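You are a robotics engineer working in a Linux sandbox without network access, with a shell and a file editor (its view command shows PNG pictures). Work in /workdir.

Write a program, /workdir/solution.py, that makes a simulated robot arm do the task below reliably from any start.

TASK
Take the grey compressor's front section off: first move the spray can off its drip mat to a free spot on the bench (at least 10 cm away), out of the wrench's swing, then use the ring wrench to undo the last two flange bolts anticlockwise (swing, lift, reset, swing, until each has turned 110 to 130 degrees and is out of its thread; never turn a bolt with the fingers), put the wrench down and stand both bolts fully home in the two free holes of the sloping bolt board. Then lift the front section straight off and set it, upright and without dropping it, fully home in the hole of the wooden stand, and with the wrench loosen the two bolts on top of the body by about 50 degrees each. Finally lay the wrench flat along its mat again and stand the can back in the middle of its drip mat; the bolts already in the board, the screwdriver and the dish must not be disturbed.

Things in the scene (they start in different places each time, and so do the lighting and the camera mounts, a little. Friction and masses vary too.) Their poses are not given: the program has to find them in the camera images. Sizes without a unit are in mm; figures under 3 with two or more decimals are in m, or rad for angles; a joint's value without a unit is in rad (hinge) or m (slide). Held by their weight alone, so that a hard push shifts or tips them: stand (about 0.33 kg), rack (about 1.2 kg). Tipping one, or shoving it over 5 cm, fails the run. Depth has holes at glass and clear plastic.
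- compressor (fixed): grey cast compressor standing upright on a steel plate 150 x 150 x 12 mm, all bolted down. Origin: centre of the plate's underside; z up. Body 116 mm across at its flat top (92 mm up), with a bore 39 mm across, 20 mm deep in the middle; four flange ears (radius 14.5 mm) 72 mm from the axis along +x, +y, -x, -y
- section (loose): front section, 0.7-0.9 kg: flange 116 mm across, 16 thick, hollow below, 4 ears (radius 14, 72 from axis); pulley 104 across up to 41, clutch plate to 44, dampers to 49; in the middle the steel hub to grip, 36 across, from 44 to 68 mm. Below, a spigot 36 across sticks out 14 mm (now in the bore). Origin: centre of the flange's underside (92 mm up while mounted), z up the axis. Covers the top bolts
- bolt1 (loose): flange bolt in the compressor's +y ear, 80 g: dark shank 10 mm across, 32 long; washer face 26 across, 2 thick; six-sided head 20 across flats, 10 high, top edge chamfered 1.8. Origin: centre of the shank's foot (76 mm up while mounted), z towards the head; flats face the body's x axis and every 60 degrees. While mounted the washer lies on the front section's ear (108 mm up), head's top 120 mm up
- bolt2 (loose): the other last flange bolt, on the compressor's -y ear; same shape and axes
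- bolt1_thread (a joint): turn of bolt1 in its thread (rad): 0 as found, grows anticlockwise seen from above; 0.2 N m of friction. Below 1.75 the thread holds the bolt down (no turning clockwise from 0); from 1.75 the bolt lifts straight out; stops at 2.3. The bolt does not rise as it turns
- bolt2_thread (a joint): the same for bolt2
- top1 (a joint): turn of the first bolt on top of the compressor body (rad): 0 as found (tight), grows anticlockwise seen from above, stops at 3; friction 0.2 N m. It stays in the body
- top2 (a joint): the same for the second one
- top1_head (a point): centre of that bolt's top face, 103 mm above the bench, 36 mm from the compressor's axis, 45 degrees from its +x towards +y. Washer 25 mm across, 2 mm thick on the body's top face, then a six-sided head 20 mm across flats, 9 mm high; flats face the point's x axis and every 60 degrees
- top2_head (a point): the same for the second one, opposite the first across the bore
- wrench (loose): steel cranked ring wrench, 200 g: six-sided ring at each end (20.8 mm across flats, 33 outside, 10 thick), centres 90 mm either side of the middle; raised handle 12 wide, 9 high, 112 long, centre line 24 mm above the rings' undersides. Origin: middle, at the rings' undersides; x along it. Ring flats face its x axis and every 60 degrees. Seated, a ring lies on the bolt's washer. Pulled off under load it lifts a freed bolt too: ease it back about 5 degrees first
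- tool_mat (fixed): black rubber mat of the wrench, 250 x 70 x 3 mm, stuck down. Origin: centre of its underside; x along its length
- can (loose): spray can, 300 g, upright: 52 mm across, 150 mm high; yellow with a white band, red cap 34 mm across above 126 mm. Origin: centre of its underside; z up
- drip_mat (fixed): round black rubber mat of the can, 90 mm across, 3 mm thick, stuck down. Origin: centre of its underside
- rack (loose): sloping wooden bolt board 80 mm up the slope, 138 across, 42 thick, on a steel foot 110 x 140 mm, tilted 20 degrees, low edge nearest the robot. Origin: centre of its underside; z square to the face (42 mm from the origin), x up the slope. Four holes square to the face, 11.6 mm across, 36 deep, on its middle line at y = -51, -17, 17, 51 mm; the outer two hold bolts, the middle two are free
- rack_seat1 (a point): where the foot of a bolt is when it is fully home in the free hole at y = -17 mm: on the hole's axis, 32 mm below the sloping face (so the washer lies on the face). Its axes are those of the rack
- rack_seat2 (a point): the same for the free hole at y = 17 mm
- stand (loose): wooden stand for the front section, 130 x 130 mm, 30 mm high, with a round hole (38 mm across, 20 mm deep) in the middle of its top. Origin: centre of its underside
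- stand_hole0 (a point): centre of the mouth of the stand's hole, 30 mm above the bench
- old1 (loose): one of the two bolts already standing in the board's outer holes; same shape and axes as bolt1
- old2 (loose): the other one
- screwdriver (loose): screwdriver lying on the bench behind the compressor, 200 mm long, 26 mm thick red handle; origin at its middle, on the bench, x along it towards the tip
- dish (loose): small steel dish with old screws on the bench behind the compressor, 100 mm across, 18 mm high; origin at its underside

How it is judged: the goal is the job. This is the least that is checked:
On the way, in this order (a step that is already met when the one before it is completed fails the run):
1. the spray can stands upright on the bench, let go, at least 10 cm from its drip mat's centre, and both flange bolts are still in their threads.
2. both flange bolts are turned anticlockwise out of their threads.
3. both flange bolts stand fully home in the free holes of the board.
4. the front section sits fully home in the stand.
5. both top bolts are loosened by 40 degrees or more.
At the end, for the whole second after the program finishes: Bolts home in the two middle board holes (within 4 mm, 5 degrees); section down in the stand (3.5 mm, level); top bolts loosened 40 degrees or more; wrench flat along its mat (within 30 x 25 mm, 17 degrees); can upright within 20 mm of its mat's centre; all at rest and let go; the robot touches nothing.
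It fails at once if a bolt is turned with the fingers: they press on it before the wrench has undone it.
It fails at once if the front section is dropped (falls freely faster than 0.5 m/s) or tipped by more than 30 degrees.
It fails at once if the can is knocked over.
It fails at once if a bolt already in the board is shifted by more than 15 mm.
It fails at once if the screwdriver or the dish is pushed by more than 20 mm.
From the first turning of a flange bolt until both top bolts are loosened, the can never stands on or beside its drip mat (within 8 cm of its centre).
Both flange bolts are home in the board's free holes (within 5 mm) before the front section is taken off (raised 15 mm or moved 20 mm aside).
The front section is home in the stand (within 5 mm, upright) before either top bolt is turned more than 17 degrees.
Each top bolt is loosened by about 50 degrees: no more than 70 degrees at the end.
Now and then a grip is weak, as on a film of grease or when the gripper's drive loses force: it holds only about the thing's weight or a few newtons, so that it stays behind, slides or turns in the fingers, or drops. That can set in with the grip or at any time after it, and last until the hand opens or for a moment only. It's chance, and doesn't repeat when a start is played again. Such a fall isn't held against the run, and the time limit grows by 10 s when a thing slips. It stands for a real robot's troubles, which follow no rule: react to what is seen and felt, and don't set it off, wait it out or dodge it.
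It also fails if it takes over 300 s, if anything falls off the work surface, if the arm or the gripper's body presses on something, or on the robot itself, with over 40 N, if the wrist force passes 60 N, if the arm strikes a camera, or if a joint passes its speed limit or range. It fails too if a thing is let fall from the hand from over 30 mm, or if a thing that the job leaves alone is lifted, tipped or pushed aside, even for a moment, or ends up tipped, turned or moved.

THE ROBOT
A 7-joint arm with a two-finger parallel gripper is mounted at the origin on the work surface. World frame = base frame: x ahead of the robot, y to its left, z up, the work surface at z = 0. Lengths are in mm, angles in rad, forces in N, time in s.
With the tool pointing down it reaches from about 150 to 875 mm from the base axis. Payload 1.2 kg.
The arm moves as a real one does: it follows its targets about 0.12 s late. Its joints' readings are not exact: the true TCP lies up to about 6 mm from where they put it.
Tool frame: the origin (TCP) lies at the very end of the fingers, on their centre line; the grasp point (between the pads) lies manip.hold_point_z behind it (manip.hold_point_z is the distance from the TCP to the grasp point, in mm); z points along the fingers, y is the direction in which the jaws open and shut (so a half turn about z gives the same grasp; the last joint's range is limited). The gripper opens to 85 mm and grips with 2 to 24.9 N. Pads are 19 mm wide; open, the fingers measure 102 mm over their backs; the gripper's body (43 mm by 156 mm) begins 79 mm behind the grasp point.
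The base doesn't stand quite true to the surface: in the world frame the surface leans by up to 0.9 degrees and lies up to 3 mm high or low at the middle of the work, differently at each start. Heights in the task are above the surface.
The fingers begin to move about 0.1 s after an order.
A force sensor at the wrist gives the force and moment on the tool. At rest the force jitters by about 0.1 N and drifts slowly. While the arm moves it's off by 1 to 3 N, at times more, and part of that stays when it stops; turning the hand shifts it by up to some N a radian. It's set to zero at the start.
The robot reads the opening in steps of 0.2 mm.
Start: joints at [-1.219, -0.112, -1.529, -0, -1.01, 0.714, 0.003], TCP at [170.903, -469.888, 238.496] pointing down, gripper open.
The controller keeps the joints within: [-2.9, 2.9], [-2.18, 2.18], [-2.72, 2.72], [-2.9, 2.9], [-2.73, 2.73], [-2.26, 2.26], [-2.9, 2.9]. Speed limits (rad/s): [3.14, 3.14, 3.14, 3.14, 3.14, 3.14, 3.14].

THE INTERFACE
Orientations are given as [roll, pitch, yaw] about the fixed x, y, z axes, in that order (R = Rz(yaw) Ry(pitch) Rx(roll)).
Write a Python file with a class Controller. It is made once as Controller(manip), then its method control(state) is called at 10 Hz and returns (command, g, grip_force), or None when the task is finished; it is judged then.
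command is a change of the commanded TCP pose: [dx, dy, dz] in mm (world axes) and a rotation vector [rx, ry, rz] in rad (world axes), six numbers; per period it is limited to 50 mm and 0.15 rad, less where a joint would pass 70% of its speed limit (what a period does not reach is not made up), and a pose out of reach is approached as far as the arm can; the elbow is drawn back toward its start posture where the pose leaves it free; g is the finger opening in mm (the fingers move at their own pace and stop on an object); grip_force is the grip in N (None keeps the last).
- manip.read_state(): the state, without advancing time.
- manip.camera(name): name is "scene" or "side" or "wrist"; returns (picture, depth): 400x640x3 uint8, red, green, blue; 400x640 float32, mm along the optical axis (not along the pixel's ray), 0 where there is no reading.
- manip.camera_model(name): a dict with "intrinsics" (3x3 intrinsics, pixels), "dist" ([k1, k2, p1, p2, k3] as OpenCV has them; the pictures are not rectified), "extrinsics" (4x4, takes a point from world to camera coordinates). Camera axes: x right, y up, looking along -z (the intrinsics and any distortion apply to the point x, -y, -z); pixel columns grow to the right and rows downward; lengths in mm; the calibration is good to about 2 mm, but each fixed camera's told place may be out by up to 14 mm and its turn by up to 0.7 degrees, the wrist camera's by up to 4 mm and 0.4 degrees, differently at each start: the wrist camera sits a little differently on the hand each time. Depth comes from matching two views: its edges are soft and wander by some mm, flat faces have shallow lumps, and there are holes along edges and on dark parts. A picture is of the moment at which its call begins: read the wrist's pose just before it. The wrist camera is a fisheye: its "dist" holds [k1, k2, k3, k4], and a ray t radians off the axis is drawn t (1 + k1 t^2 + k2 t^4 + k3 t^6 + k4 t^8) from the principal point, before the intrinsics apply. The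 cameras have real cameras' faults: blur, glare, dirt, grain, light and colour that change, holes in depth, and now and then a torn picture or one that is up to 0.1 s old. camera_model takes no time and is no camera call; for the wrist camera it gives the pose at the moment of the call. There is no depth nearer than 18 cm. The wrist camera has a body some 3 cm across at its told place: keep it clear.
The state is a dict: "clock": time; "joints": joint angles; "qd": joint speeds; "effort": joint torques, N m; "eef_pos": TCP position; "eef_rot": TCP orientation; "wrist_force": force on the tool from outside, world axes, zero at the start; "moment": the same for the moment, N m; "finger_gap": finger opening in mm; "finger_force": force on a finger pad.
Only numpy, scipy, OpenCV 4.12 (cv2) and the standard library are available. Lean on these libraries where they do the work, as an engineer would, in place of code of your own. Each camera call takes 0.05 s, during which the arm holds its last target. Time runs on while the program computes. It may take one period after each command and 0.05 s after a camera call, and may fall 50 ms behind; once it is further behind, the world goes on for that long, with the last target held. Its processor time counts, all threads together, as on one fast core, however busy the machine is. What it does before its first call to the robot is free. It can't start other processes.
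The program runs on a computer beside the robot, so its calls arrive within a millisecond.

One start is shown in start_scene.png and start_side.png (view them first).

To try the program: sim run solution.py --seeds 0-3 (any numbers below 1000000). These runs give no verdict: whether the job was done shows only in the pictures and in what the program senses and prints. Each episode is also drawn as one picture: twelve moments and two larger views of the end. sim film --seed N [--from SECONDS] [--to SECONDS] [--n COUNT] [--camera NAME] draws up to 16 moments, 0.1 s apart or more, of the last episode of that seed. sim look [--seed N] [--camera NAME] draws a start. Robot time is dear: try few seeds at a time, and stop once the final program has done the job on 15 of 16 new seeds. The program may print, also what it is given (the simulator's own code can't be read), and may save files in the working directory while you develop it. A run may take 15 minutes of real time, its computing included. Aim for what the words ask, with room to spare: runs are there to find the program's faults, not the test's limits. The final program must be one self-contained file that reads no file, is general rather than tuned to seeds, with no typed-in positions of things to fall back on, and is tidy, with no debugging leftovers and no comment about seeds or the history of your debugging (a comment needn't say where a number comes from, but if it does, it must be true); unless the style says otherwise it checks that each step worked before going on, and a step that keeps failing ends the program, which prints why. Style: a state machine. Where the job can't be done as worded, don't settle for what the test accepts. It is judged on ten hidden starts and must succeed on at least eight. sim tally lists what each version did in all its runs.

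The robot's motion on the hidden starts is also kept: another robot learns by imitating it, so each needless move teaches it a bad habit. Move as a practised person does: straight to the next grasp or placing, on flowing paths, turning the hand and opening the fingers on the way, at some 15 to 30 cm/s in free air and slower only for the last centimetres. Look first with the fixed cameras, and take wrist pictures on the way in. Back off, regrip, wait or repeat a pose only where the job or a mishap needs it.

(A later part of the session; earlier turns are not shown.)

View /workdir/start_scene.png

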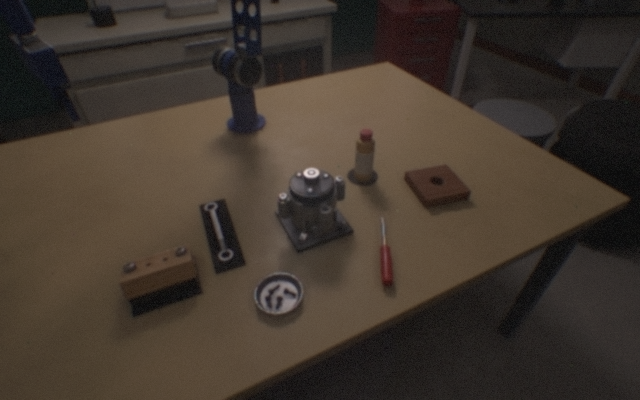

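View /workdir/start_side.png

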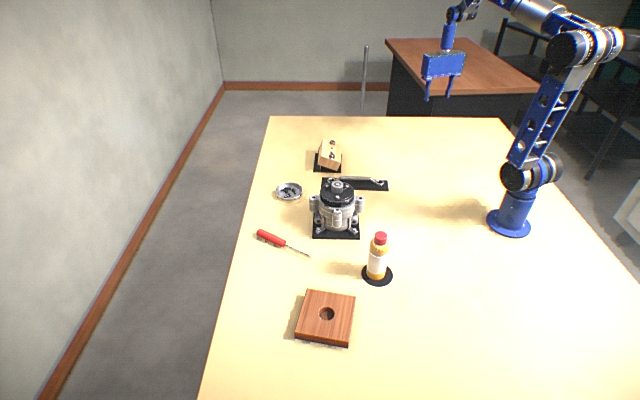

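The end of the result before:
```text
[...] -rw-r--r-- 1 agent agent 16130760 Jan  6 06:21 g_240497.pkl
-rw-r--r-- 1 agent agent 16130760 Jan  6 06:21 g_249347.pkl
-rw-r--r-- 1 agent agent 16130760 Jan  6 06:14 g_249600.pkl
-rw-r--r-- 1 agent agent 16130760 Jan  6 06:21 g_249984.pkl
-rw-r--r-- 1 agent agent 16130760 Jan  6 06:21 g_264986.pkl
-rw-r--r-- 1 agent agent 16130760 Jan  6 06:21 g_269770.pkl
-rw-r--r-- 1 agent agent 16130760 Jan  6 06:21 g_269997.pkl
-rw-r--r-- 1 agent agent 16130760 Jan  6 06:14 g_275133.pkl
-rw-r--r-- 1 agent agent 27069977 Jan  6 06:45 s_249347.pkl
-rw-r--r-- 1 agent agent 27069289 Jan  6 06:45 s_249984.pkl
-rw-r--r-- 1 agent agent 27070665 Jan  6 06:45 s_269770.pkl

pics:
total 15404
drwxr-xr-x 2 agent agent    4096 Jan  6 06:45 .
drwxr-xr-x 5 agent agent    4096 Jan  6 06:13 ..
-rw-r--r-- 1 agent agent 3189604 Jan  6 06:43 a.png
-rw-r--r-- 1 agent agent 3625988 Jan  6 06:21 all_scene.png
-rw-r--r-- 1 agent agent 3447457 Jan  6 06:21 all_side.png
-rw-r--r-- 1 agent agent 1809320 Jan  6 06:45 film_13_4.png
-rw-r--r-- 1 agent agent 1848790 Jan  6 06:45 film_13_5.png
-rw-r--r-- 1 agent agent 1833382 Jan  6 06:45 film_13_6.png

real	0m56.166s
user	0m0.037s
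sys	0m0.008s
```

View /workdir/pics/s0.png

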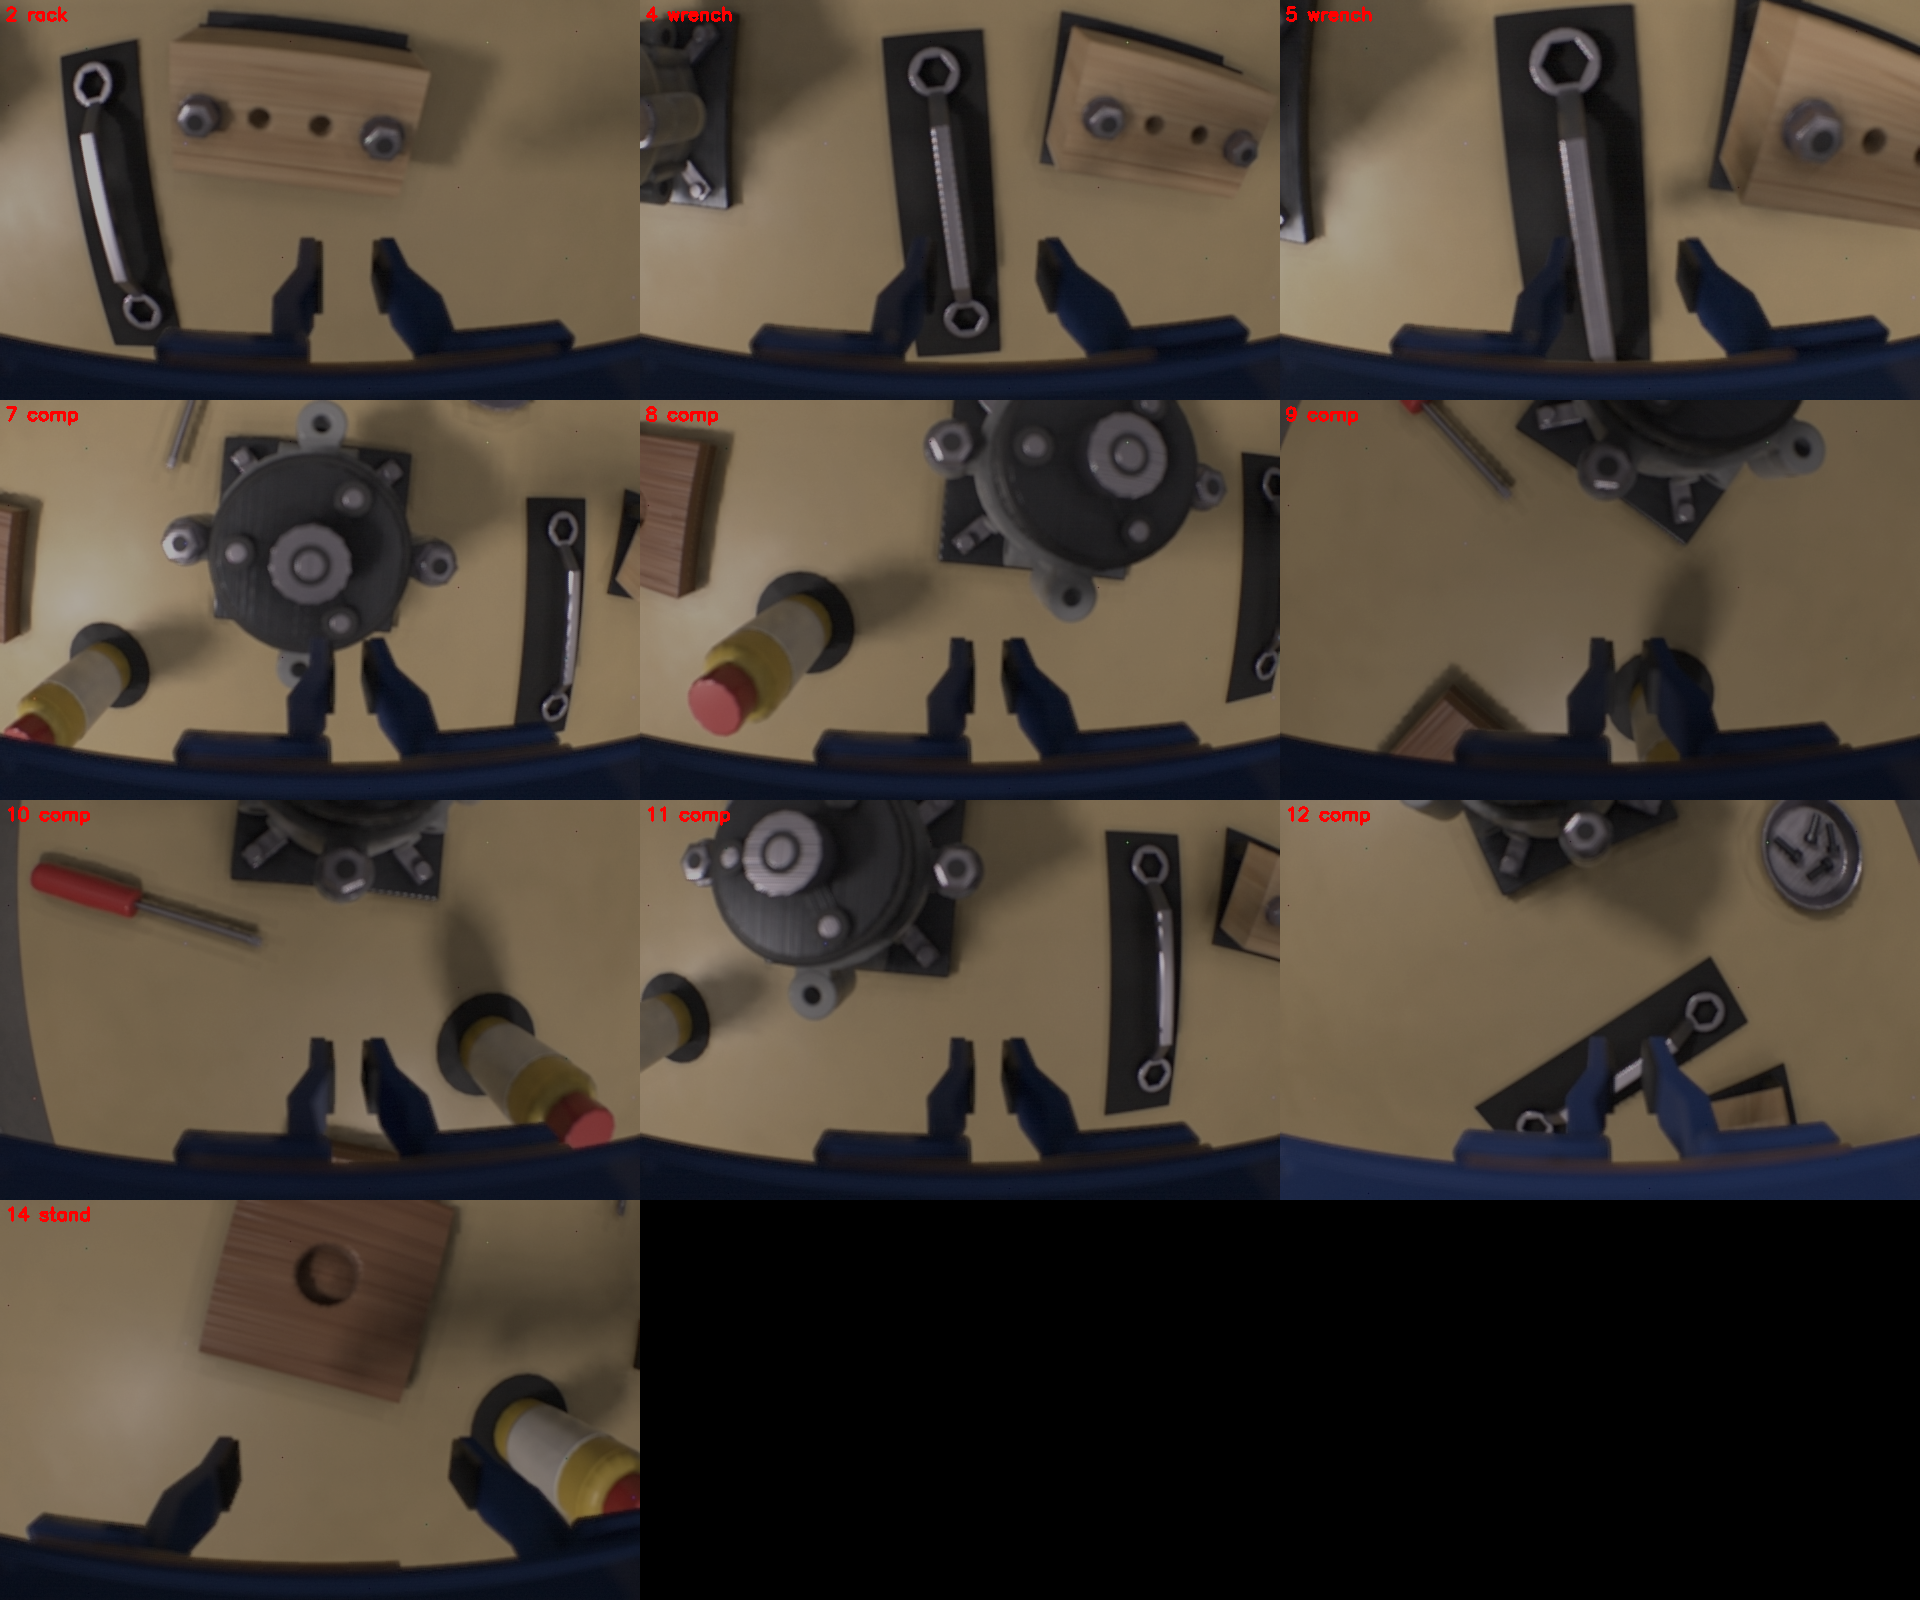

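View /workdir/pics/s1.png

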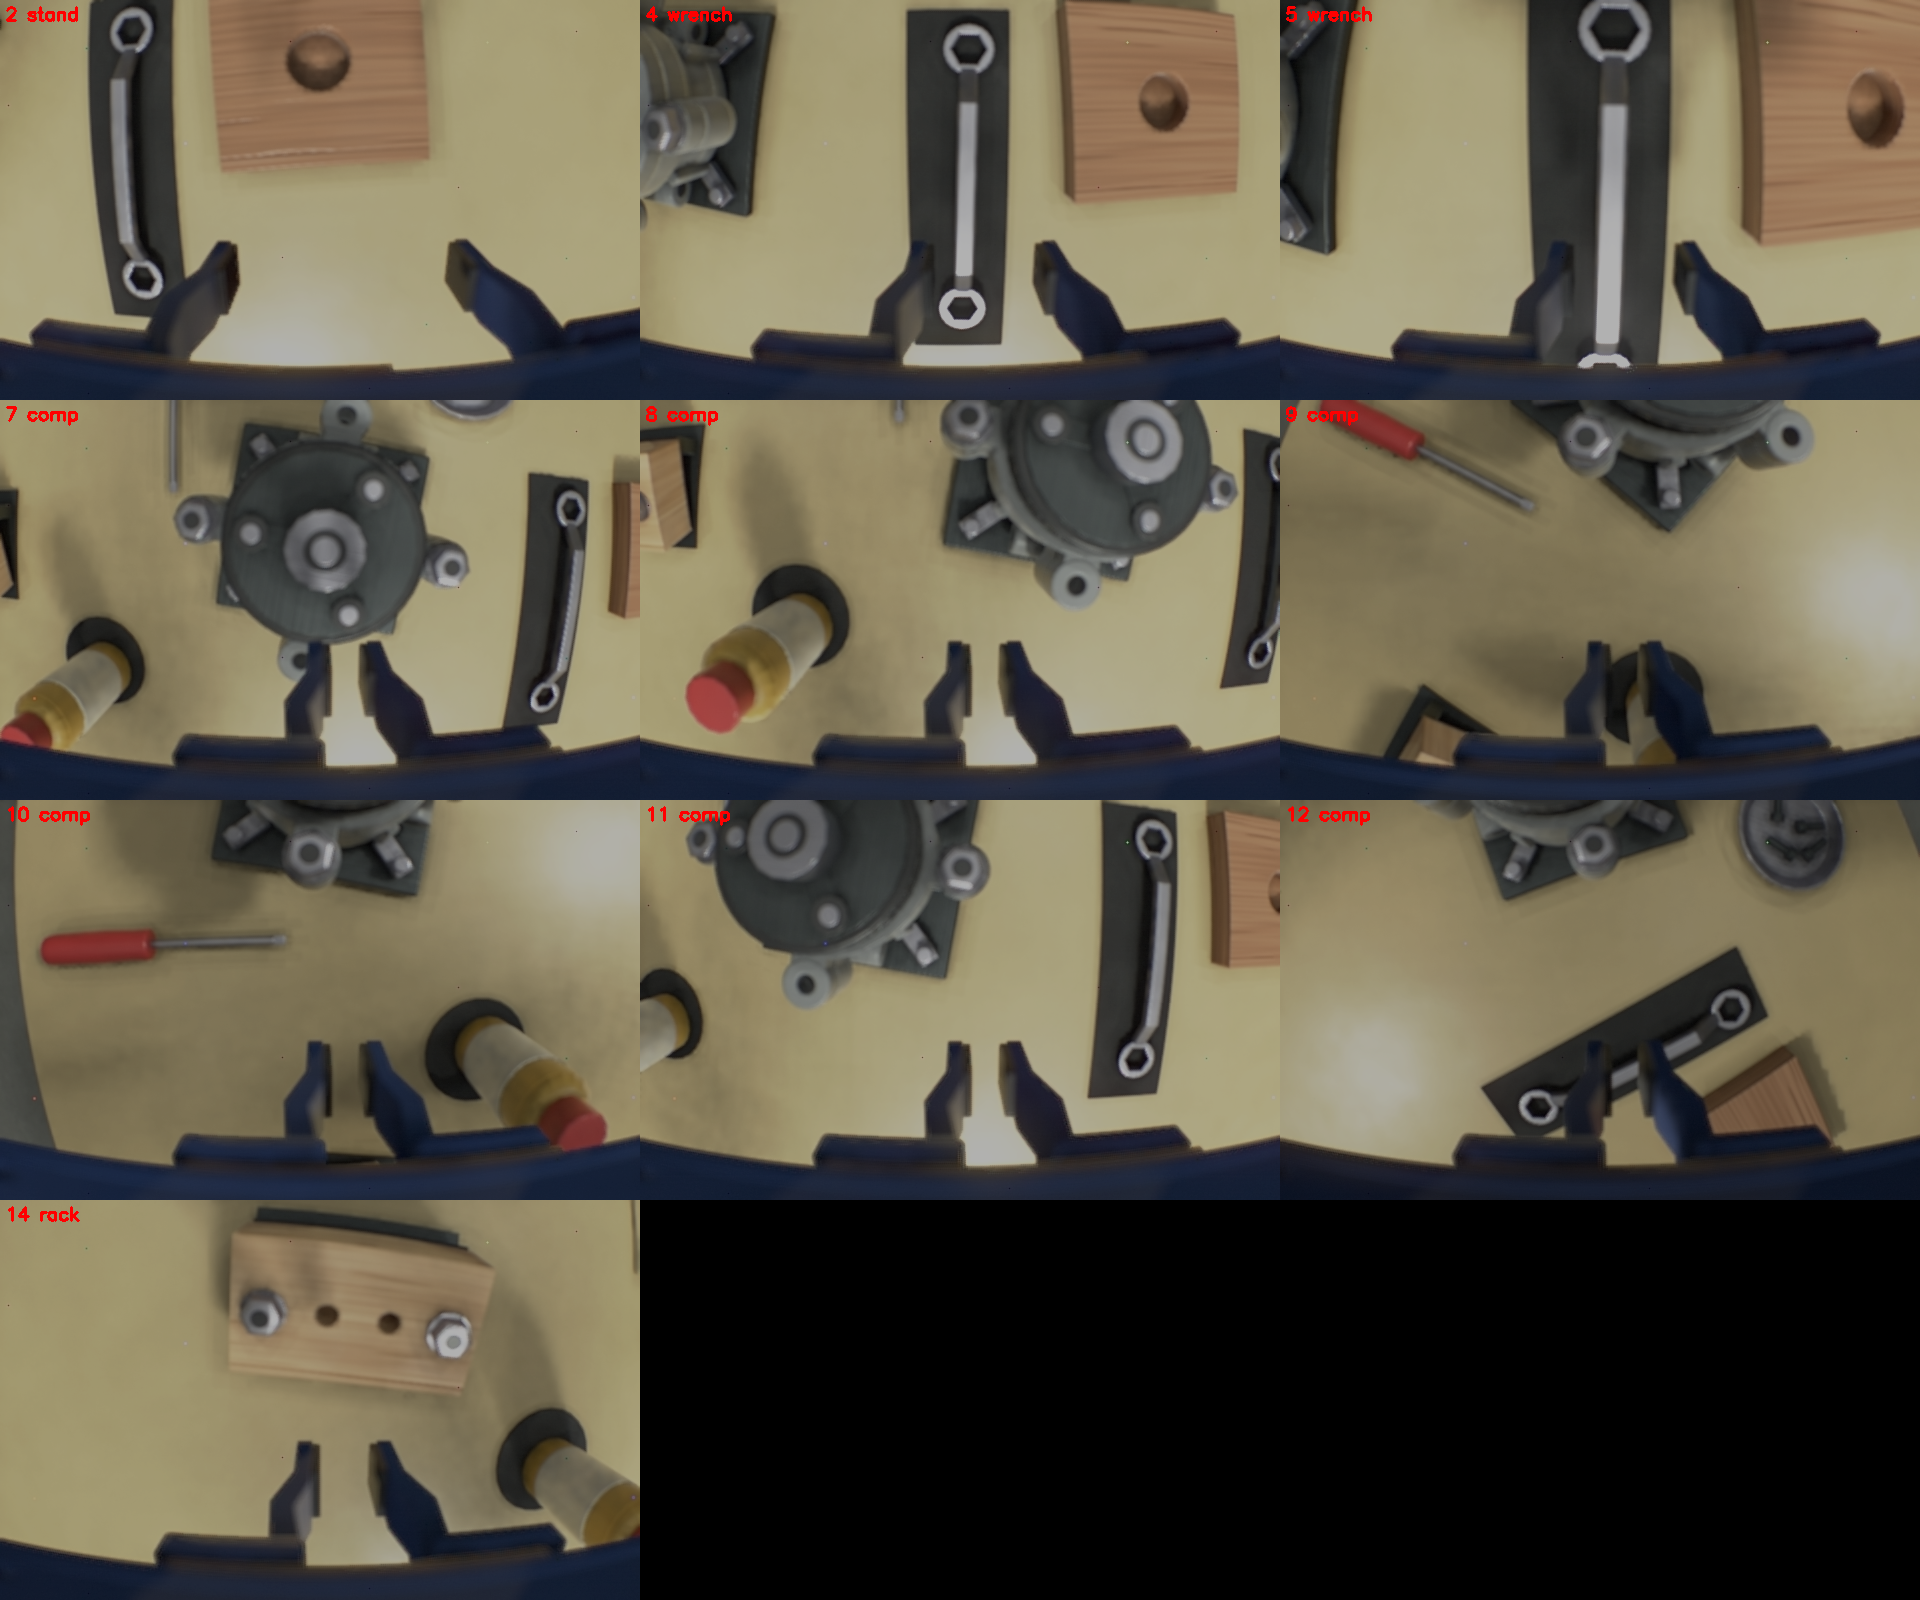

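```bash
cd /workdir; cat > dev/v3.py <<'E'
import pickle,glob,numpy as np,cv2,os
from scipy.spatial.transform import Rotation as R
np.set_printoptions(suppress=True,linewidth=200,precision=2)
fs=sorted(glob.glob('data/s_*.pkl'))
pts=[[(7,183,143),(7,436,165),(8,312,45),(9,326,68),(10,345,70),(11,317,72),(12,305,34)],[(7,195,120),(7,448,168),(8,328,22),(9,306,40),(10,311,57),(11,323,70),(12,314,46)]]
rows=[]
for f,pp in zip(fs,pts):
    log,pics,o=pickle.load(open(f,'rb'));row=[]
    for j,x,y in pp:
        c=cv2.getRectSubPix(pics[j][3][...,::-1].copy(),(90,90),(x,y));row.append(cv2.resize(cv2.normalize(c,None,0,255,cv2.NORM_MINMAX),(270,270),interpolation=2))
    rows.append(np.hstack(row))
row=[]
for j in (4,7,14):
    d=pics[j][4];row.append(cv2.resize(cv2.applyColorMap(((d-170)*1.3).clip(0,255).astype('u1'),cv2.COLORMAP_TURBO),(630,400)))
rows.append(np.hstack(row))
cv2.imwrite('pics/a.png',np.vstack(rows))
for st,p,Rm,g in log[:110]:
    print('%.2f'%st['clock'],p,st['eef_pos']-p,np.degrees((R.from_euler('xyz',st['eef_rot'])*R.from_matrix(Rm).inv()).as_rotvec()),st['wrist_force'],st['moment'],round(st['finger_gap'],1),g)
for p in pics: print(p[0],p[1]['joints'],p[1]['eef_pos'],p[1]['wrist_force'],p[1]['moment'])
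E
python3 dev/v3.py
```

View /workdir/pics/a.png

View /workdir/pics/film_13_6.png

```text
0.00 [ 169.62 -467.35  233.82] [0. 0. 0.] [0. 0. 0.] [0. 0. 0.] [ 0.01 -0.01  0.01] 84.5 85
0.38 [ 172.69 -466.45  233.79] [-2.88 -0.66 -0.02] [ 0.02  0.02 -0.52] [-0.41  0.3  -0.18] [0.02 0.02 0.  ] 84.5 85
0.47 [ 181.46 -463.87  233.7 ] [-8.5  -2.83  0.27] [-0.07  0.06 -1.59] [-0.42  0.46 -0.21] [0.01 0.03 0.01] 84.5 85
0.57 [ 195.25 -459.82  233.56] [-13.87  -4.76   1.36] [-0.19  0.04 -2.6 ] [-0.99  0.39 -0.16] [0.02 0.04 0.01] 84.5 85
0.68 [ 213.39 -454.48  233.38] [-18.18  -7.05   3.59] [-0.44 -0.08 -3.41] [-0.27  0.05  0.72] [ 0.02  0.03 -0.01] 84.5 85
0.78 [ 235.23 -448.07  233.16] [-22.14  -8.52   4.43] [-0.5  -0.13 -4.16] [-0.52  0.6   0.28] [0.03 0.03 0.  ] 84.5 85
0.88 [ 260.07 -440.76  232.92] [-25.69  -9.59   4.6 ] [-0.49 -0.16 -4.8 ] [ 0.24  0.74 -0.08] [ 0.02  0.02 -0.  ] 84.5 85
0.97 [ 287.26 -432.77  232.65] [-28.61 -10.46   4.68] [-0.46 -0.19 -5.31] [-0.09 -0.55 -0.47] [0.02 0.03 0.  ] 84.5 85
1.07 [ 316.13 -424.29  232.36] [-30.84 -11.12   4.74] [-0.43 -0.21 -5.69] [0.43 0.86 0.81] [0.02 0.01 0.01] 84.5 85
1.18 [ 346.   -415.5   232.06] [-32.27 -11.52   4.79] [-0.39 -0.25 -5.94] [-0.35  0.93 -0.  ] [0.02 0.01 0.  ] 84.5 85
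1.27 [ 376.21 -406.63  231.76] [-32.92 -11.68   4.82] [-0.34 -0.29 -6.04] [ 0.04  0.32 -0.03] [0.03 0.01 0.01] 84.5 85
1.38 [ 406.08 -397.85  231.46] [-32.81 -11.61   4.83] [-0.3  -0.33 -5.99] [ 1.03  0.4  -0.73] [0.04 0.01 0.01] 84.5 85
1.48 [ 434.94 -389.36  231.17] [-31.92 -11.3    4.82] [-0.26 -0.37 -5.72] [ 0.36  0.11 -1.84] [ 0.03 -0.01  0.01] 84.5 85
1.57 [ 462.14 -381.37  230.9 ] [-30.25 -10.73   4.78] [-0.22 -0.4  -5.22] [ 0.24 -0.46  0.11] [ 0.02 -0.01  0.  ] 84.5 85
1.68 [ 486.98 -374.06  230.65] [-27.61  -9.81   4.69] [-0.19 -0.45 -4.67] [-0.07  0.46  0.37] [ 0.03 -0.01  0.01] 84.5 85
1.77 [ 508.81 -367.65  230.44] [-23.73  -8.19   4.6 ] [-0.18 -0.5  -3.99] [ 0.7  -0.31 -0.18] [0.02 0.   0.01] 84.5 85
1.88 [ 526.96 -362.31  230.26] [-18.68  -5.18   4.46] [-0.14 -0.52 -3.09] [ 1.01  0.21 -0.55] [ 0.03 -0.01  0.  ] 84.5 85
1.98 [ 540.75 -358.26  230.12] [-13.72  -3.     4.3 ] [-0.1  -0.54 -2.2 ] [0.69 0.06 0.27] [ 0.01 -0.02 -0.01] 84.5 85
2.08 [ 549.52 -355.68  230.03] [-8.38 -1.42  4.2 ] [-0.08 -0.56 -1.32] [1.09 0.5  0.49] [ 0.03 -0.03 -0.01] 84.5 85
2.17 [ 552.59 -354.78  230.  ] [-2.61 -0.68  4.29] [-0.11 -0.6  -0.39] [0.62 0.3  0.39] [ 0.04 -0.05 -0.  ] 84.5 85
2.27 [ 552.59 -354.78  230.  ] [ 0.85 -0.68  4.42] [-0.12 -0.6   0.19] [ 0.19  0.31 -0.28] [ 0.03 -0.01  0.01] 84.5 85
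2.38 [ 552.59 -354.78  230.  ] [ 1.23 -1.5   4.65] [-0.12 -0.6   0.25] [ 0.27  0.24 -0.02] [ 0.03  0.01 -0.  ] 84.5 85
2.48 [ 552.59 -354.78  230.  ] [ 0.75 -2.63  4.82] [-0.13 -0.61  0.15] [0.24 0.23 0.11] [ 0.02 -0.01  0.  ] 84.5 85
2.58 [ 552.59 -354.78  230.  ] [-0.67 -3.97  4.83] [-0.07 -0.52 -0.01] [ 0.49  0.37 -0.05] [ 0.03 -0.01  0.  ] 84.5 85
2.67 [ 552.59 -354.78  230.  ] [-1.56 -4.12  4.77] [-0.01 -0.41 -0.06] [0.65 0.87 0.14] [ 0.09 -0.03  0.  ] 84.5 85
2.83 [ 547.39 -354.78  219.6 ] [ 5.72 -4.71 14.61] [-0.25 -0.74  0.  ] [0.29 0.08 1.33] [ 0.02  0.   -0.01] 84.5 85
2.92 [ 534.99 -354.78  194.8 ] [16.4  -4.47 29.01] [-0.46 -1.07  0.19] [0.74 0.82 1.77] [ 0.03 -0.01 -0.  ] 84.5 85
3.02 [ 520.19 -354.78  165.2 ] [22.5  -1.37 36.39] [-0.37 -1.02  0.52] [1.23 1.18 0.27] [ 0.1  -0.07  0.  ] 84.5 85
3.12 [ 507.79 -354.78  140.4 ] [19.49 -1.39 33.53] [-0.19 -0.68  0.43] [0.41 1.01 0.32] [0.02 0.   0.  ] 84.5 85
3.23 [ 502.59 -354.78  130.  ] [ 9.74 -2.63 19.75] [ 0.03 -0.35  0.15] [ 0.81  0.83 -1.  ] [0.06 0.01 0.  ] 84.5 85
3.33 [ 502.59 -354.78  130.  ] [ 2.08 -4.2   7.16] [-0.1  -0.22 -0.04] [ 0.12 -0.47 -0.25] [-0.    0.04 -0.  ] 84.5 85
3.42 [ 502.59 -354.78  130.  ] [ 2.83 -2.54  4.87] [-0.07 -0.56  0.07] [ 0.75 -0.2  -0.16] [ 0.01 -0.01 -0.  ] 84.5 85
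3.52 [ 502.59 -354.78  130.  ] [ 2.9  -2.45  5.3 ] [-0.16 -0.69  0.14] [0.42 0.04 0.12] [ 0.02 -0.01 -0.  ] 84.5 85
3.62 [ 502.59 -354.78  130.  ] [ 2.38 -2.8   5.45] [-0.18 -0.73  0.11] [0.58 0.44 0.06] [ 0.04 -0.01 -0.01] 84.5 85
3.73 [ 502.59 -354.78  130.  ] [ 1.95 -2.99  5.33] [-0.18 -0.73  0.09] [0.61 0.18 0.21] [ 0.04 -0.01  0.  ] 84.5 85
3.88 [ 502.59 -354.78  140.4 ] [ 1.62 -2.74 -4.79] [-0.18 -0.73  0.1 ] [ 0.45  0.52 -0.32] [ 0.03 -0.02 -0.01] 84.5 85
3.98 [ 502.59 -354.78  165.2 ] [ -1.19  -0.79 -22.47] [ 0.16 -0.24  0.11] [ 0.13 -0.41 -1.39] [ 0.02 -0.01 -0.  ] 84.5 85
4.08 [ 502.59 -354.78  194.8 ] [ -0.41  -1.49 -29.41] [ 0.08 -0.33  0.12] [ 0.02  0.51 -1.41] [ 0.01 -0.02 -0.02] 84.5 85
4.17 [ 502.59 -354.78  219.6 ] [  1.69  -3.04 -25.5 ] [-0.21 -0.71  0.13] [ 0.45 -1.36  0.25] [ 0.02  0.   -0.  ] 84.5 85
4.28 [ 502.59 -354.78  230.  ] [  1.49  -2.92 -11.35] [-0.22 -0.73  0.14] [ 0.54  0.29 -0.13] [ 0.02 -0.    0.  ] 84.5 85
4.38 [ 502.66 -344.77  230.  ] [  1.11 -12.26   1.24] [-0.35 -0.81  0.07] [ 0.06 -0.31  0.53] [-0.01  0.01 -0.01] 84.5 85
4.47 [ 502.85 -319.74  230.  ] [  0.82 -29.09   5.34] [-0.57 -0.78 -0.08] [ 0.34 -0.67 -0.07] [-0.04 -0.01 -0.  ] 84.5 85
4.58 [ 503.09 -287.2   230.  ] [  0.74 -39.     6.34] [-0.51 -0.71 -0.15] [ 0.42  0.28 -0.5 ] [-0.03  0.01 -0.01] 84.5 85
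4.67 [ 503.32 -254.67  230.  ] [  2.43 -38.63   6.57] [-0.21 -0.84 -0.11] [ 1.37  0.54 -0.1 ] [ 0.04 -0.01 -0.  ] 84.5 85
4.78 [ 503.51 -229.64  230.  ] [  2.33 -30.67   7.  ] [-0.07 -0.66 -0.02] [1.02 0.02 0.58] [ 0.05 -0.02 -0.01] 84.5 85
4.88 [ 503.58 -219.63  230.  ] [  3.21 -13.48   7.24] [ 0.03 -0.66  0.47] [0.83 1.56 0.67] [ 0.08 -0.   -0.  ] 84.5 85
4.97 [ 503.58 -219.63  230.  ] [ 3.09 -2.15  6.97] [-0.03 -0.71  0.52] [ 0.27  0.99 -0.09] [ 0.09 -0.   -0.  ] 84.5 85
5.08 [ 503.58 -219.63  230.  ] [ 2.43 -0.98  5.97] [-0.14 -0.68  0.36] [ 0.28  0.51 -0.11] [ 0.04  0.01 -0.01] 84.5 85
5.17 [ 503.58 -219.63  230.  ] [ 1.86 -1.47  5.14] [-0.15 -0.63  0.25] [ 0.41  0.37 -0.07] [ 0.03  0.   -0.01] 84.5 85
5.28 [ 503.58 -219.63  230.  ] [ 1.4  -2.34  4.84] [-0.15 -0.62  0.14] [0.4  0.12 0.17] [ 0.03 -0.01 -0.01] 84.5 85
5.38 [ 503.58 -219.63  230.  ] [ 0.82 -3.58  4.71] [-0.15 -0.61  0.  ] [0.14 0.46 0.08] [ 0.04 -0.   -0.  ] 84.5 85
5.53 [ 505.66 -219.63  219.6 ] [-1.64 -5.27 13.84] [-0.2  -0.68 -0.18] [0.55 0.62 0.14] [ 0.07 -0.02 -0.  ] 84.5 40
5.62 [ 510.62 -219.63  194.8 ] [-3.9  -5.72 30.25] [-0.33 -0.92 -0.18] [0.22 0.14 1.22] [ 0.03  0.02 -0.01] 76.7 40
5.72 [ 516.54 -219.63  165.2 ] [-5.22 -5.08 37.55] [-0.29 -0.86 -0.11] [ 0.34 -0.29  1.34] [ 0.02  0.02 -0.01] 64.2 40
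5.83 [ 521.5  -219.63  140.4 ] [-5.29 -4.29 33.95] [-0.2  -0.67 -0.05] [ 0.13 -0.32  0.01] [ 0.03 -0.   -0.01] 51.3 40
5.92 [ 523.58 -219.63  130.  ] [-2.94 -3.81 20.  ] [-0.17 -0.61 -0.01] [ 0.15 -0.5  -1.18] [ 0.03 -0.    0.  ] 41.8 40
6.03 [ 523.58 -219.63  130.  ] [-0.21 -3.42  7.48] [-0.17 -0.62  0.04] [ 0.49  0.07 -0.78] [ 0.04 -0.01  0.  ] 40.2 40
6.12 [ 523.58 -219.63  130.  ] [ 0.9  -3.19  5.31] [-0.19 -0.65  0.09] [ 0.35  0.01 -0.23] [ 0.01  0.   -0.01] 40.0 40
6.22 [ 523.58 -219.63  130.  ] [ 1.13 -2.87  5.3 ] [-0.18 -0.65  0.11] [0.55 0.23 0.23] [ 0.01 -0.   -0.01] 40.0 40
6.33 [ 523.58 -219.63  130.  ] [ 0.69 -2.43  5.21] [-0.13 -0.55  0.13] [0.06 0.06 0.  ] [ 0.02  0.02 -0.01] 40.0 40
6.42 [ 523.58 -219.63  130.  ] [ 1.09 -2.47  5.13] [-0.16 -0.61  0.14] [ 0.13 -0.03 -0.01] [0.02 0.   0.  ] 40.0 40
6.58 [ 523.58 -219.63  121.68] [ 1.9  -2.76 12.39] [-0.21 -0.73  0.15] [0.34 0.3  0.41] [ 0.04  0.01 -0.01] 40.0 40
6.67 [ 523.58 -219.63  101.84] [ 2.5  -3.01 24.2 ] [-0.24 -0.82  0.15] [ 0.47 -0.06  0.88] [ 0.03 -0.01 -0.02] 40.0 40
6.78 [ 523.58 -219.63   78.16] [ 2.08 -2.83 29.7 ] [-0.2  -0.73  0.14] [-0.03  0.32 -0.36] [ 0.04  0.   -0.  ] 40.0 40
6.88 [ 523.58 -219.63   58.32] [ 1.14 -2.36 26.75] [-0.12 -0.56  0.14] [ 0.41  0.45 -0.48] [ 0.03  0.01 -0.  ] 40.0 40
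6.97 [ 523.58 -219.63   50.  ] [ 0.22 -1.97 15.68] [-0.07 -0.43  0.13] [ 1.13 -0.12 -0.55] [ 0.02 -0.02 -0.  ] 40.0 40
7.08 [ 523.58 -219.63   50.  ] [ 0.06 -1.91  6.06] [-0.06 -0.42  0.13] [ 0.14 -0.02 -0.41] [ 0.02 -0.01 -0.  ] 40.0 40
7.17 [ 523.58 -219.63   50.  ] [ 1.1  -2.36  4.68] [-0.13 -0.58  0.13] [0.42 0.17 0.05] [ 0.03 -0.   -0.  ] 40.0 40
7.28 [ 523.58 -219.63   50.  ] [ 1.41 -2.49  4.71] [-0.16 -0.64  0.13] [0.29 0.19 0.16] [ 0.04 -0.01  0.  ] 40.0 40
7.38 [ 523.58 -219.63   50.  ] [ 1.5  -2.53  4.73] [-0.16 -0.65  0.13] [ 0.41  0.28 -0.01] [ 0.03 -0.01  0.01] 40.0 40
7.47 [ 523.58 -219.63   50.  ] [ 1.53 -2.54  4.74] [-0.17 -0.66  0.14] [0.48 0.32 0.11] [ 0.03 -0.01 -0.  ] 40.0 40
7.62 [ 523.58 -219.63   56.17] [ 1.42 -2.5  -1.44] [-0.16 -0.63  0.14] [0.61 0.23 0.03] [ 0.03 -0.02 -0.01] 40.0 40
7.72 [ 523.58 -219.63   72.72] [ -0.91  -1.49 -15.44] [-0.01 -0.3   0.14] [ 0.65  0.2  -1.02] [ 0.02 -0.01 -0.01] 40.0 40
7.83 [ 523.58 -219.63   96.67] [ -2.08  -1.   -24.16] [ 0.1  -0.04  0.15] [ 0.54 -0.13 -1.01] [ 0.02 -0.01 -0.01] 40.0 40
7.92 [ 523.58 -219.63  125.06] [  0.84  -2.23 -27.57] [-0.09 -0.48  0.15] [ 0.59  1.02 -0.66] [0.02 0.   0.  ] 40.0 40
8.03 [ 523.58 -219.63  154.94] [  1.91  -2.67 -28.81] [-0.16 -0.65  0.16] [0.3  0.37 0.14] [ 0.03 -0.01 -0.01] 40.0 40
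8.12 [ 523.58 -219.63  183.33] [  1.66  -2.56 -27.62] [-0.14 -0.6   0.16] [ 0.54 -0.24 -0.35] [ 0.02 -0.    0.  ] 40.0 40
8.22 [ 523.58 -219.63  207.28] [  1.64  -2.56 -23.27] [-0.15 -0.62  0.17] [ 0.88 -0.01  0.33] [ 0.03 -0.02 -0.  ] 40.0 40
8.32 [ 523.58 -219.63  223.83] [  1.75  -2.61 -15.59] [-0.18 -0.68  0.17] [0.43 0.65 0.24] [ 0.03 -0.   -0.  ] 40.0 40
8.43 [ 523.58 -219.63  230.  ] [ 1.89 -2.67 -4.7 ] [-0.21 -0.76  0.18] [-0.46  0.23  0.45] [ 0.04  0.01 -0.  ] 40.0 40
8.53 [ 524.71 -214.5   230.  ] [ 0.52 -7.13  2.85] [-0.2  -0.71  0.13] [-0.15 -0.41  0.04] [-0.    0.01  0.01] 40.0 85
8.62 [ 527.8  -200.45  230.  ] [ -2.04 -15.84   4.07] [-0.16 -0.57  0.04] [-0.25 -0.89 -0.48] [-0.02  0.03 -0.01] 48.0 85
8.72 [ 532.42 -179.45  230.  ] [ -2.18 -24.3    6.37] [-0.23 -0.8  -0.01] [ 0.24 -0.3   0.19] [-0.02  0.02 -0.  ] 60.5 85
8.82 [ 538.13 -153.48  230.  ] [ -2.77 -30.26   7.05] [-0.23 -0.9  -0.02] [ 0.36  0.02 -0.11] [-0.02  0.01 -0.01] 73.5 85
8.93 [ 544.5  -124.55  230.  ] [ -4.12 -33.71   7.1 ] [-0.17 -0.78 -0.01] [0.24 0.56 0.21] [ 0.01  0.02 -0.  ] 82.9 85
9.03 [551.08 -94.62 230.  ] [ -4.22 -35.22   7.18] [-0.15 -0.8  -0.01] [ 0.18  0.09 -0.17] [0.02 0.   0.  ] 84.3 85
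9.12 [557.44 -65.68 230.  ] [ -4.23 -34.42   7.18] [-0.13 -0.84  0.03] [ 0.36 -0.72  0.77] [ 0.02 -0.01 -0.01] 84.5 85
9.22 [563.15 -39.72 230.  ] [ -5.49 -30.75   6.59] [-0.1  -0.72  0.13] [ 0.86 -0.56  0.01] [ 0.03  0.   -0.01] 84.5 85
9.32 [567.77 -18.72 230.  ] [ -5.   -22.66   5.85] [-0.06 -0.66  0.46] [0.47 0.76 0.71] [ 0.06 -0.01  0.01] 84.5 85
9.43 [570.86  -4.66 230.  ] [ -3.9  -15.61   5.84] [-0.06 -0.66  0.65] [0.56 1.01 0.03] [ 0.08 -0.01 -0.  ] 84.5 85
9.53 [571.99   0.47 230.  ] [-1.87 -6.26  5.78] [-0.04 -0.67  0.6 ] [0.72 0.64 0.13] [ 0.08 -0.01 -0.  ] 84.5 85
9.62 [571.99   0.47 230.  ] [-0.09 -1.06  5.48] [-0.1  -0.67  0.48] [0.57 0.41 0.19] [ 0.04 -0.01 -0.  ] 84.5 85
9.72 [571.99   0.47 230.  ] [ 0.53 -1.15  5.14] [-0.16 -0.64  0.32] [ 0.33  0.05 -0.1 ] [ 0.01  0.   -0.01] 84.5 85
9.82 [571.99   0.47 230.  ] [ 0.86 -1.65  4.91] [-0.17 -0.63  0.23] [ 0.47 -0.19 -0.05] [ 0.02 -0.01 -0.  ] 84.5 85
9.93 [571.99   0.47 230.  ] [ 1.04 -2.15  4.77] [-0.17 -0.62  0.18] [0.38 0.15 0.09] [ 0.02  0.01 -0.01] 84.5 85
10.03 [571.99   0.47 230.  ] [ 1.15 -2.69  4.69] [-0.17 -0.62  0.12] [0.15 0.08 0.1 ] [ 0.02  0.   -0.  ] 84.5 85
10.18 [569.91   0.47 225.32] [ 3.42 -3.53  9.34] [-0.17 -0.65  0.04] [0.   0.1  0.24] [ 0.03  0.03 -0.01] 84.5 12
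10.28 [564.95   0.47 214.16] [10.03 -4.2  16.52] [-0.17 -1.18 -0.03] [1.22 0.24 0.35] [ 0.04 -0.07 -0.01] 76.7 12
10.38 [559.03   0.47 200.84] [ 8.78 -4.99 18.96] [-0.17 -0.66 -0.1 ] [ 0.24  0.21 -0.51] [ 0.02  0.   -0.  ] 64.2 12
10.47 [554.07   0.47 189.68] [ 7.4  -5.86 17.39] [-0.18 -0.48 -0.18] [ 0.19 -0.34 -0.29] [ 0.01  0.   -0.  ] 51.3 12
10.57 [551.99   0.47 185.  ] [ 4.24 -5.23 11.3 ] [-0.17 -0.38 -0.12] [ 0.1  -0.   -0.48] [ 0.02  0.01 -0.01] 38.3 12
10.68 [551.99   0.47 185.  ] [ 1.82 -4.78  5.83] [-0.17 -0.43 -0.08] [ 0.15  0.02 -0.09] [0.04 0.01 0.  ] 25.2 12
10.78 [551.99   0.47 185.  ] [ 1.68 -4.3   4.91] [-0.17 -0.58 -0.03] [ 0.23 -0.05 -0.03] [0.02 0.   0.  ] 14.3 12
10.88 [551.99   0.47 185.  ] [ 1.64 -3.75  5.02] [-0.17 -0.65  0.03] [0.21 0.15 0.02] [0.03 0.   0.  ] 12.2 12
10.97 [551.99   0.47 185.  ] [ 1.57 -3.18  5.04] [-0.17 -0.66  0.09] [0.39 0.27 0.01] [0.03 0.   0.  ] 12.0 12
11.07 [551.99   0.47 185.  ] [ 1.49 -2.8   4.96] [-0.17 -0.66  0.12] [0.42 0.2  0.16] [ 0.02 -0.    0.01] 12.0 12
11.22 [546.79   7.95 182.92] [ 6.75 -8.96  6.52] [-0.18 -0.85  0.1 ] [ 0.23 -0.4   0.38] [-0.01 -0.    0.01] 12.0 12
11.32 [534.39  25.81 177.96] [ 14.68 -19.78   9.43] [-0.26 -0.98  0.04] [ 0.6  -0.67 -0.48] [-0.03 -0.03 -0.01] 12.0 12
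11.43 [519.59  47.12 172.04] [ 17.71 -24.27  10.85] [-0.12 -0.83  0.02] [ 0.46  0.7  -0.13] [ 0.06 -0.02  0.01] 12.0 12
11.53 [507.19  64.98 167.08] [ 15.71 -21.99  10.61] [-0.11 -0.65  0.08] [ 0.63  0.18 -1.09] [ 0.03  0.01 -0.01] 12.0 12
start [-1.22 -0.11 -1.53  0.   -1.02  0.71  0.  ] [ 169.59 -467.31  233.81] [0.04 0.08 0.19] [ 0.02 -0.    0.01]
stand_hi [-0.58  0.28 -1.15  0.   -0.86  0.85 -0.58] [ 551.03 -358.9   234.77] [0.65 0.87 0.14] [ 0.09 -0.03  0.  ]
stand [-0.62  0.2  -1.42  0.   -0.85  0.66 -0.62] [ 504.54 -357.77  135.33] [0.61 0.18 0.21] [ 0.04 -0.01  0.  ]
wrench_hi [-0.42  0.01 -1.43  0.   -0.96  0.74 -0.42] [ 504.4  -223.2   234.71] [0.14 0.46 0.08] [ 0.04 -0.   -0.  ]
wrench [-0.4   0.08 -1.55  0.   -0.89  0.61 -0.4 ] [ 524.68 -222.1   135.13] [ 0.13 -0.03 -0.01] [0.02 0.   0.  ]
wrench [-0.4   0.14 -1.65  0.   -0.83  0.52 -0.4 ] [ 525.11 -222.17   54.74] [0.48 0.32 0.11] [ 0.03 -0.01 -0.  ]
comp_hi [ 0.    0.06 -1.38 -0.   -0.94  0.75 -0.  ] [573.14  -2.22 234.69] [0.15 0.08 0.1 ] [ 0.02  0.   -0.  ]
comp [ 0.    0.02 -1.5  -0.   -0.93  0.67 -0.  ] [553.48  -2.34 189.96] [0.42 0.2  0.16] [ 0.02 -0.    0.01]
comp [ 0.15 -0.09 -1.64 -0.   -0.96  0.61  0.14] [503.27  70.45 169.76] [ 0.39  0.28 -0.1 ] [0.03 0.   0.01]
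comp [ 0.27  0.08 -1.51 -0.01 -0.9   0.65  1.32] [548.21 147.7  154.55] [ 0.06  0.38 -0.01] [ 0.02  0.02 -0.  ]
comp [ 0.27  0.2  -1.39 -0.01 -0.86  0.7   1.84] [593.22 160.18 154.72] [-0.09  0.17 -0.07] [ 0.02  0.02 -0.01]
comp [-0.14 -0.09 -1.64 -0.   -0.96  0.61 -0.15] [503.2  -74.22 169.95] [0.28 0.03 0.  ] [ 0.03  0.01 -0.  ]
comp [-0.27  0.07 -1.48  0.01 -0.91  0.68 -1.33] [ 547.98 -151.79  179.32] [ 0.39  0.51 -0.26] [ 0.04 -0.   -0.01]
rack_hi [ 0.62  0.31 -1.12 -0.01 -0.84  0.87  0.61] [549.01 383.43 234.84] [ 0.11  0.19 -0.08] [ 0.02  0.   -0.  ]
rack [ 0.64  0.29 -1.32 -0.01 -0.81  0.7   0.63] [529.66 385.35 135.39] [ 0.41  0.02 -0.05] [ 0.02 -0.    0.01]
```

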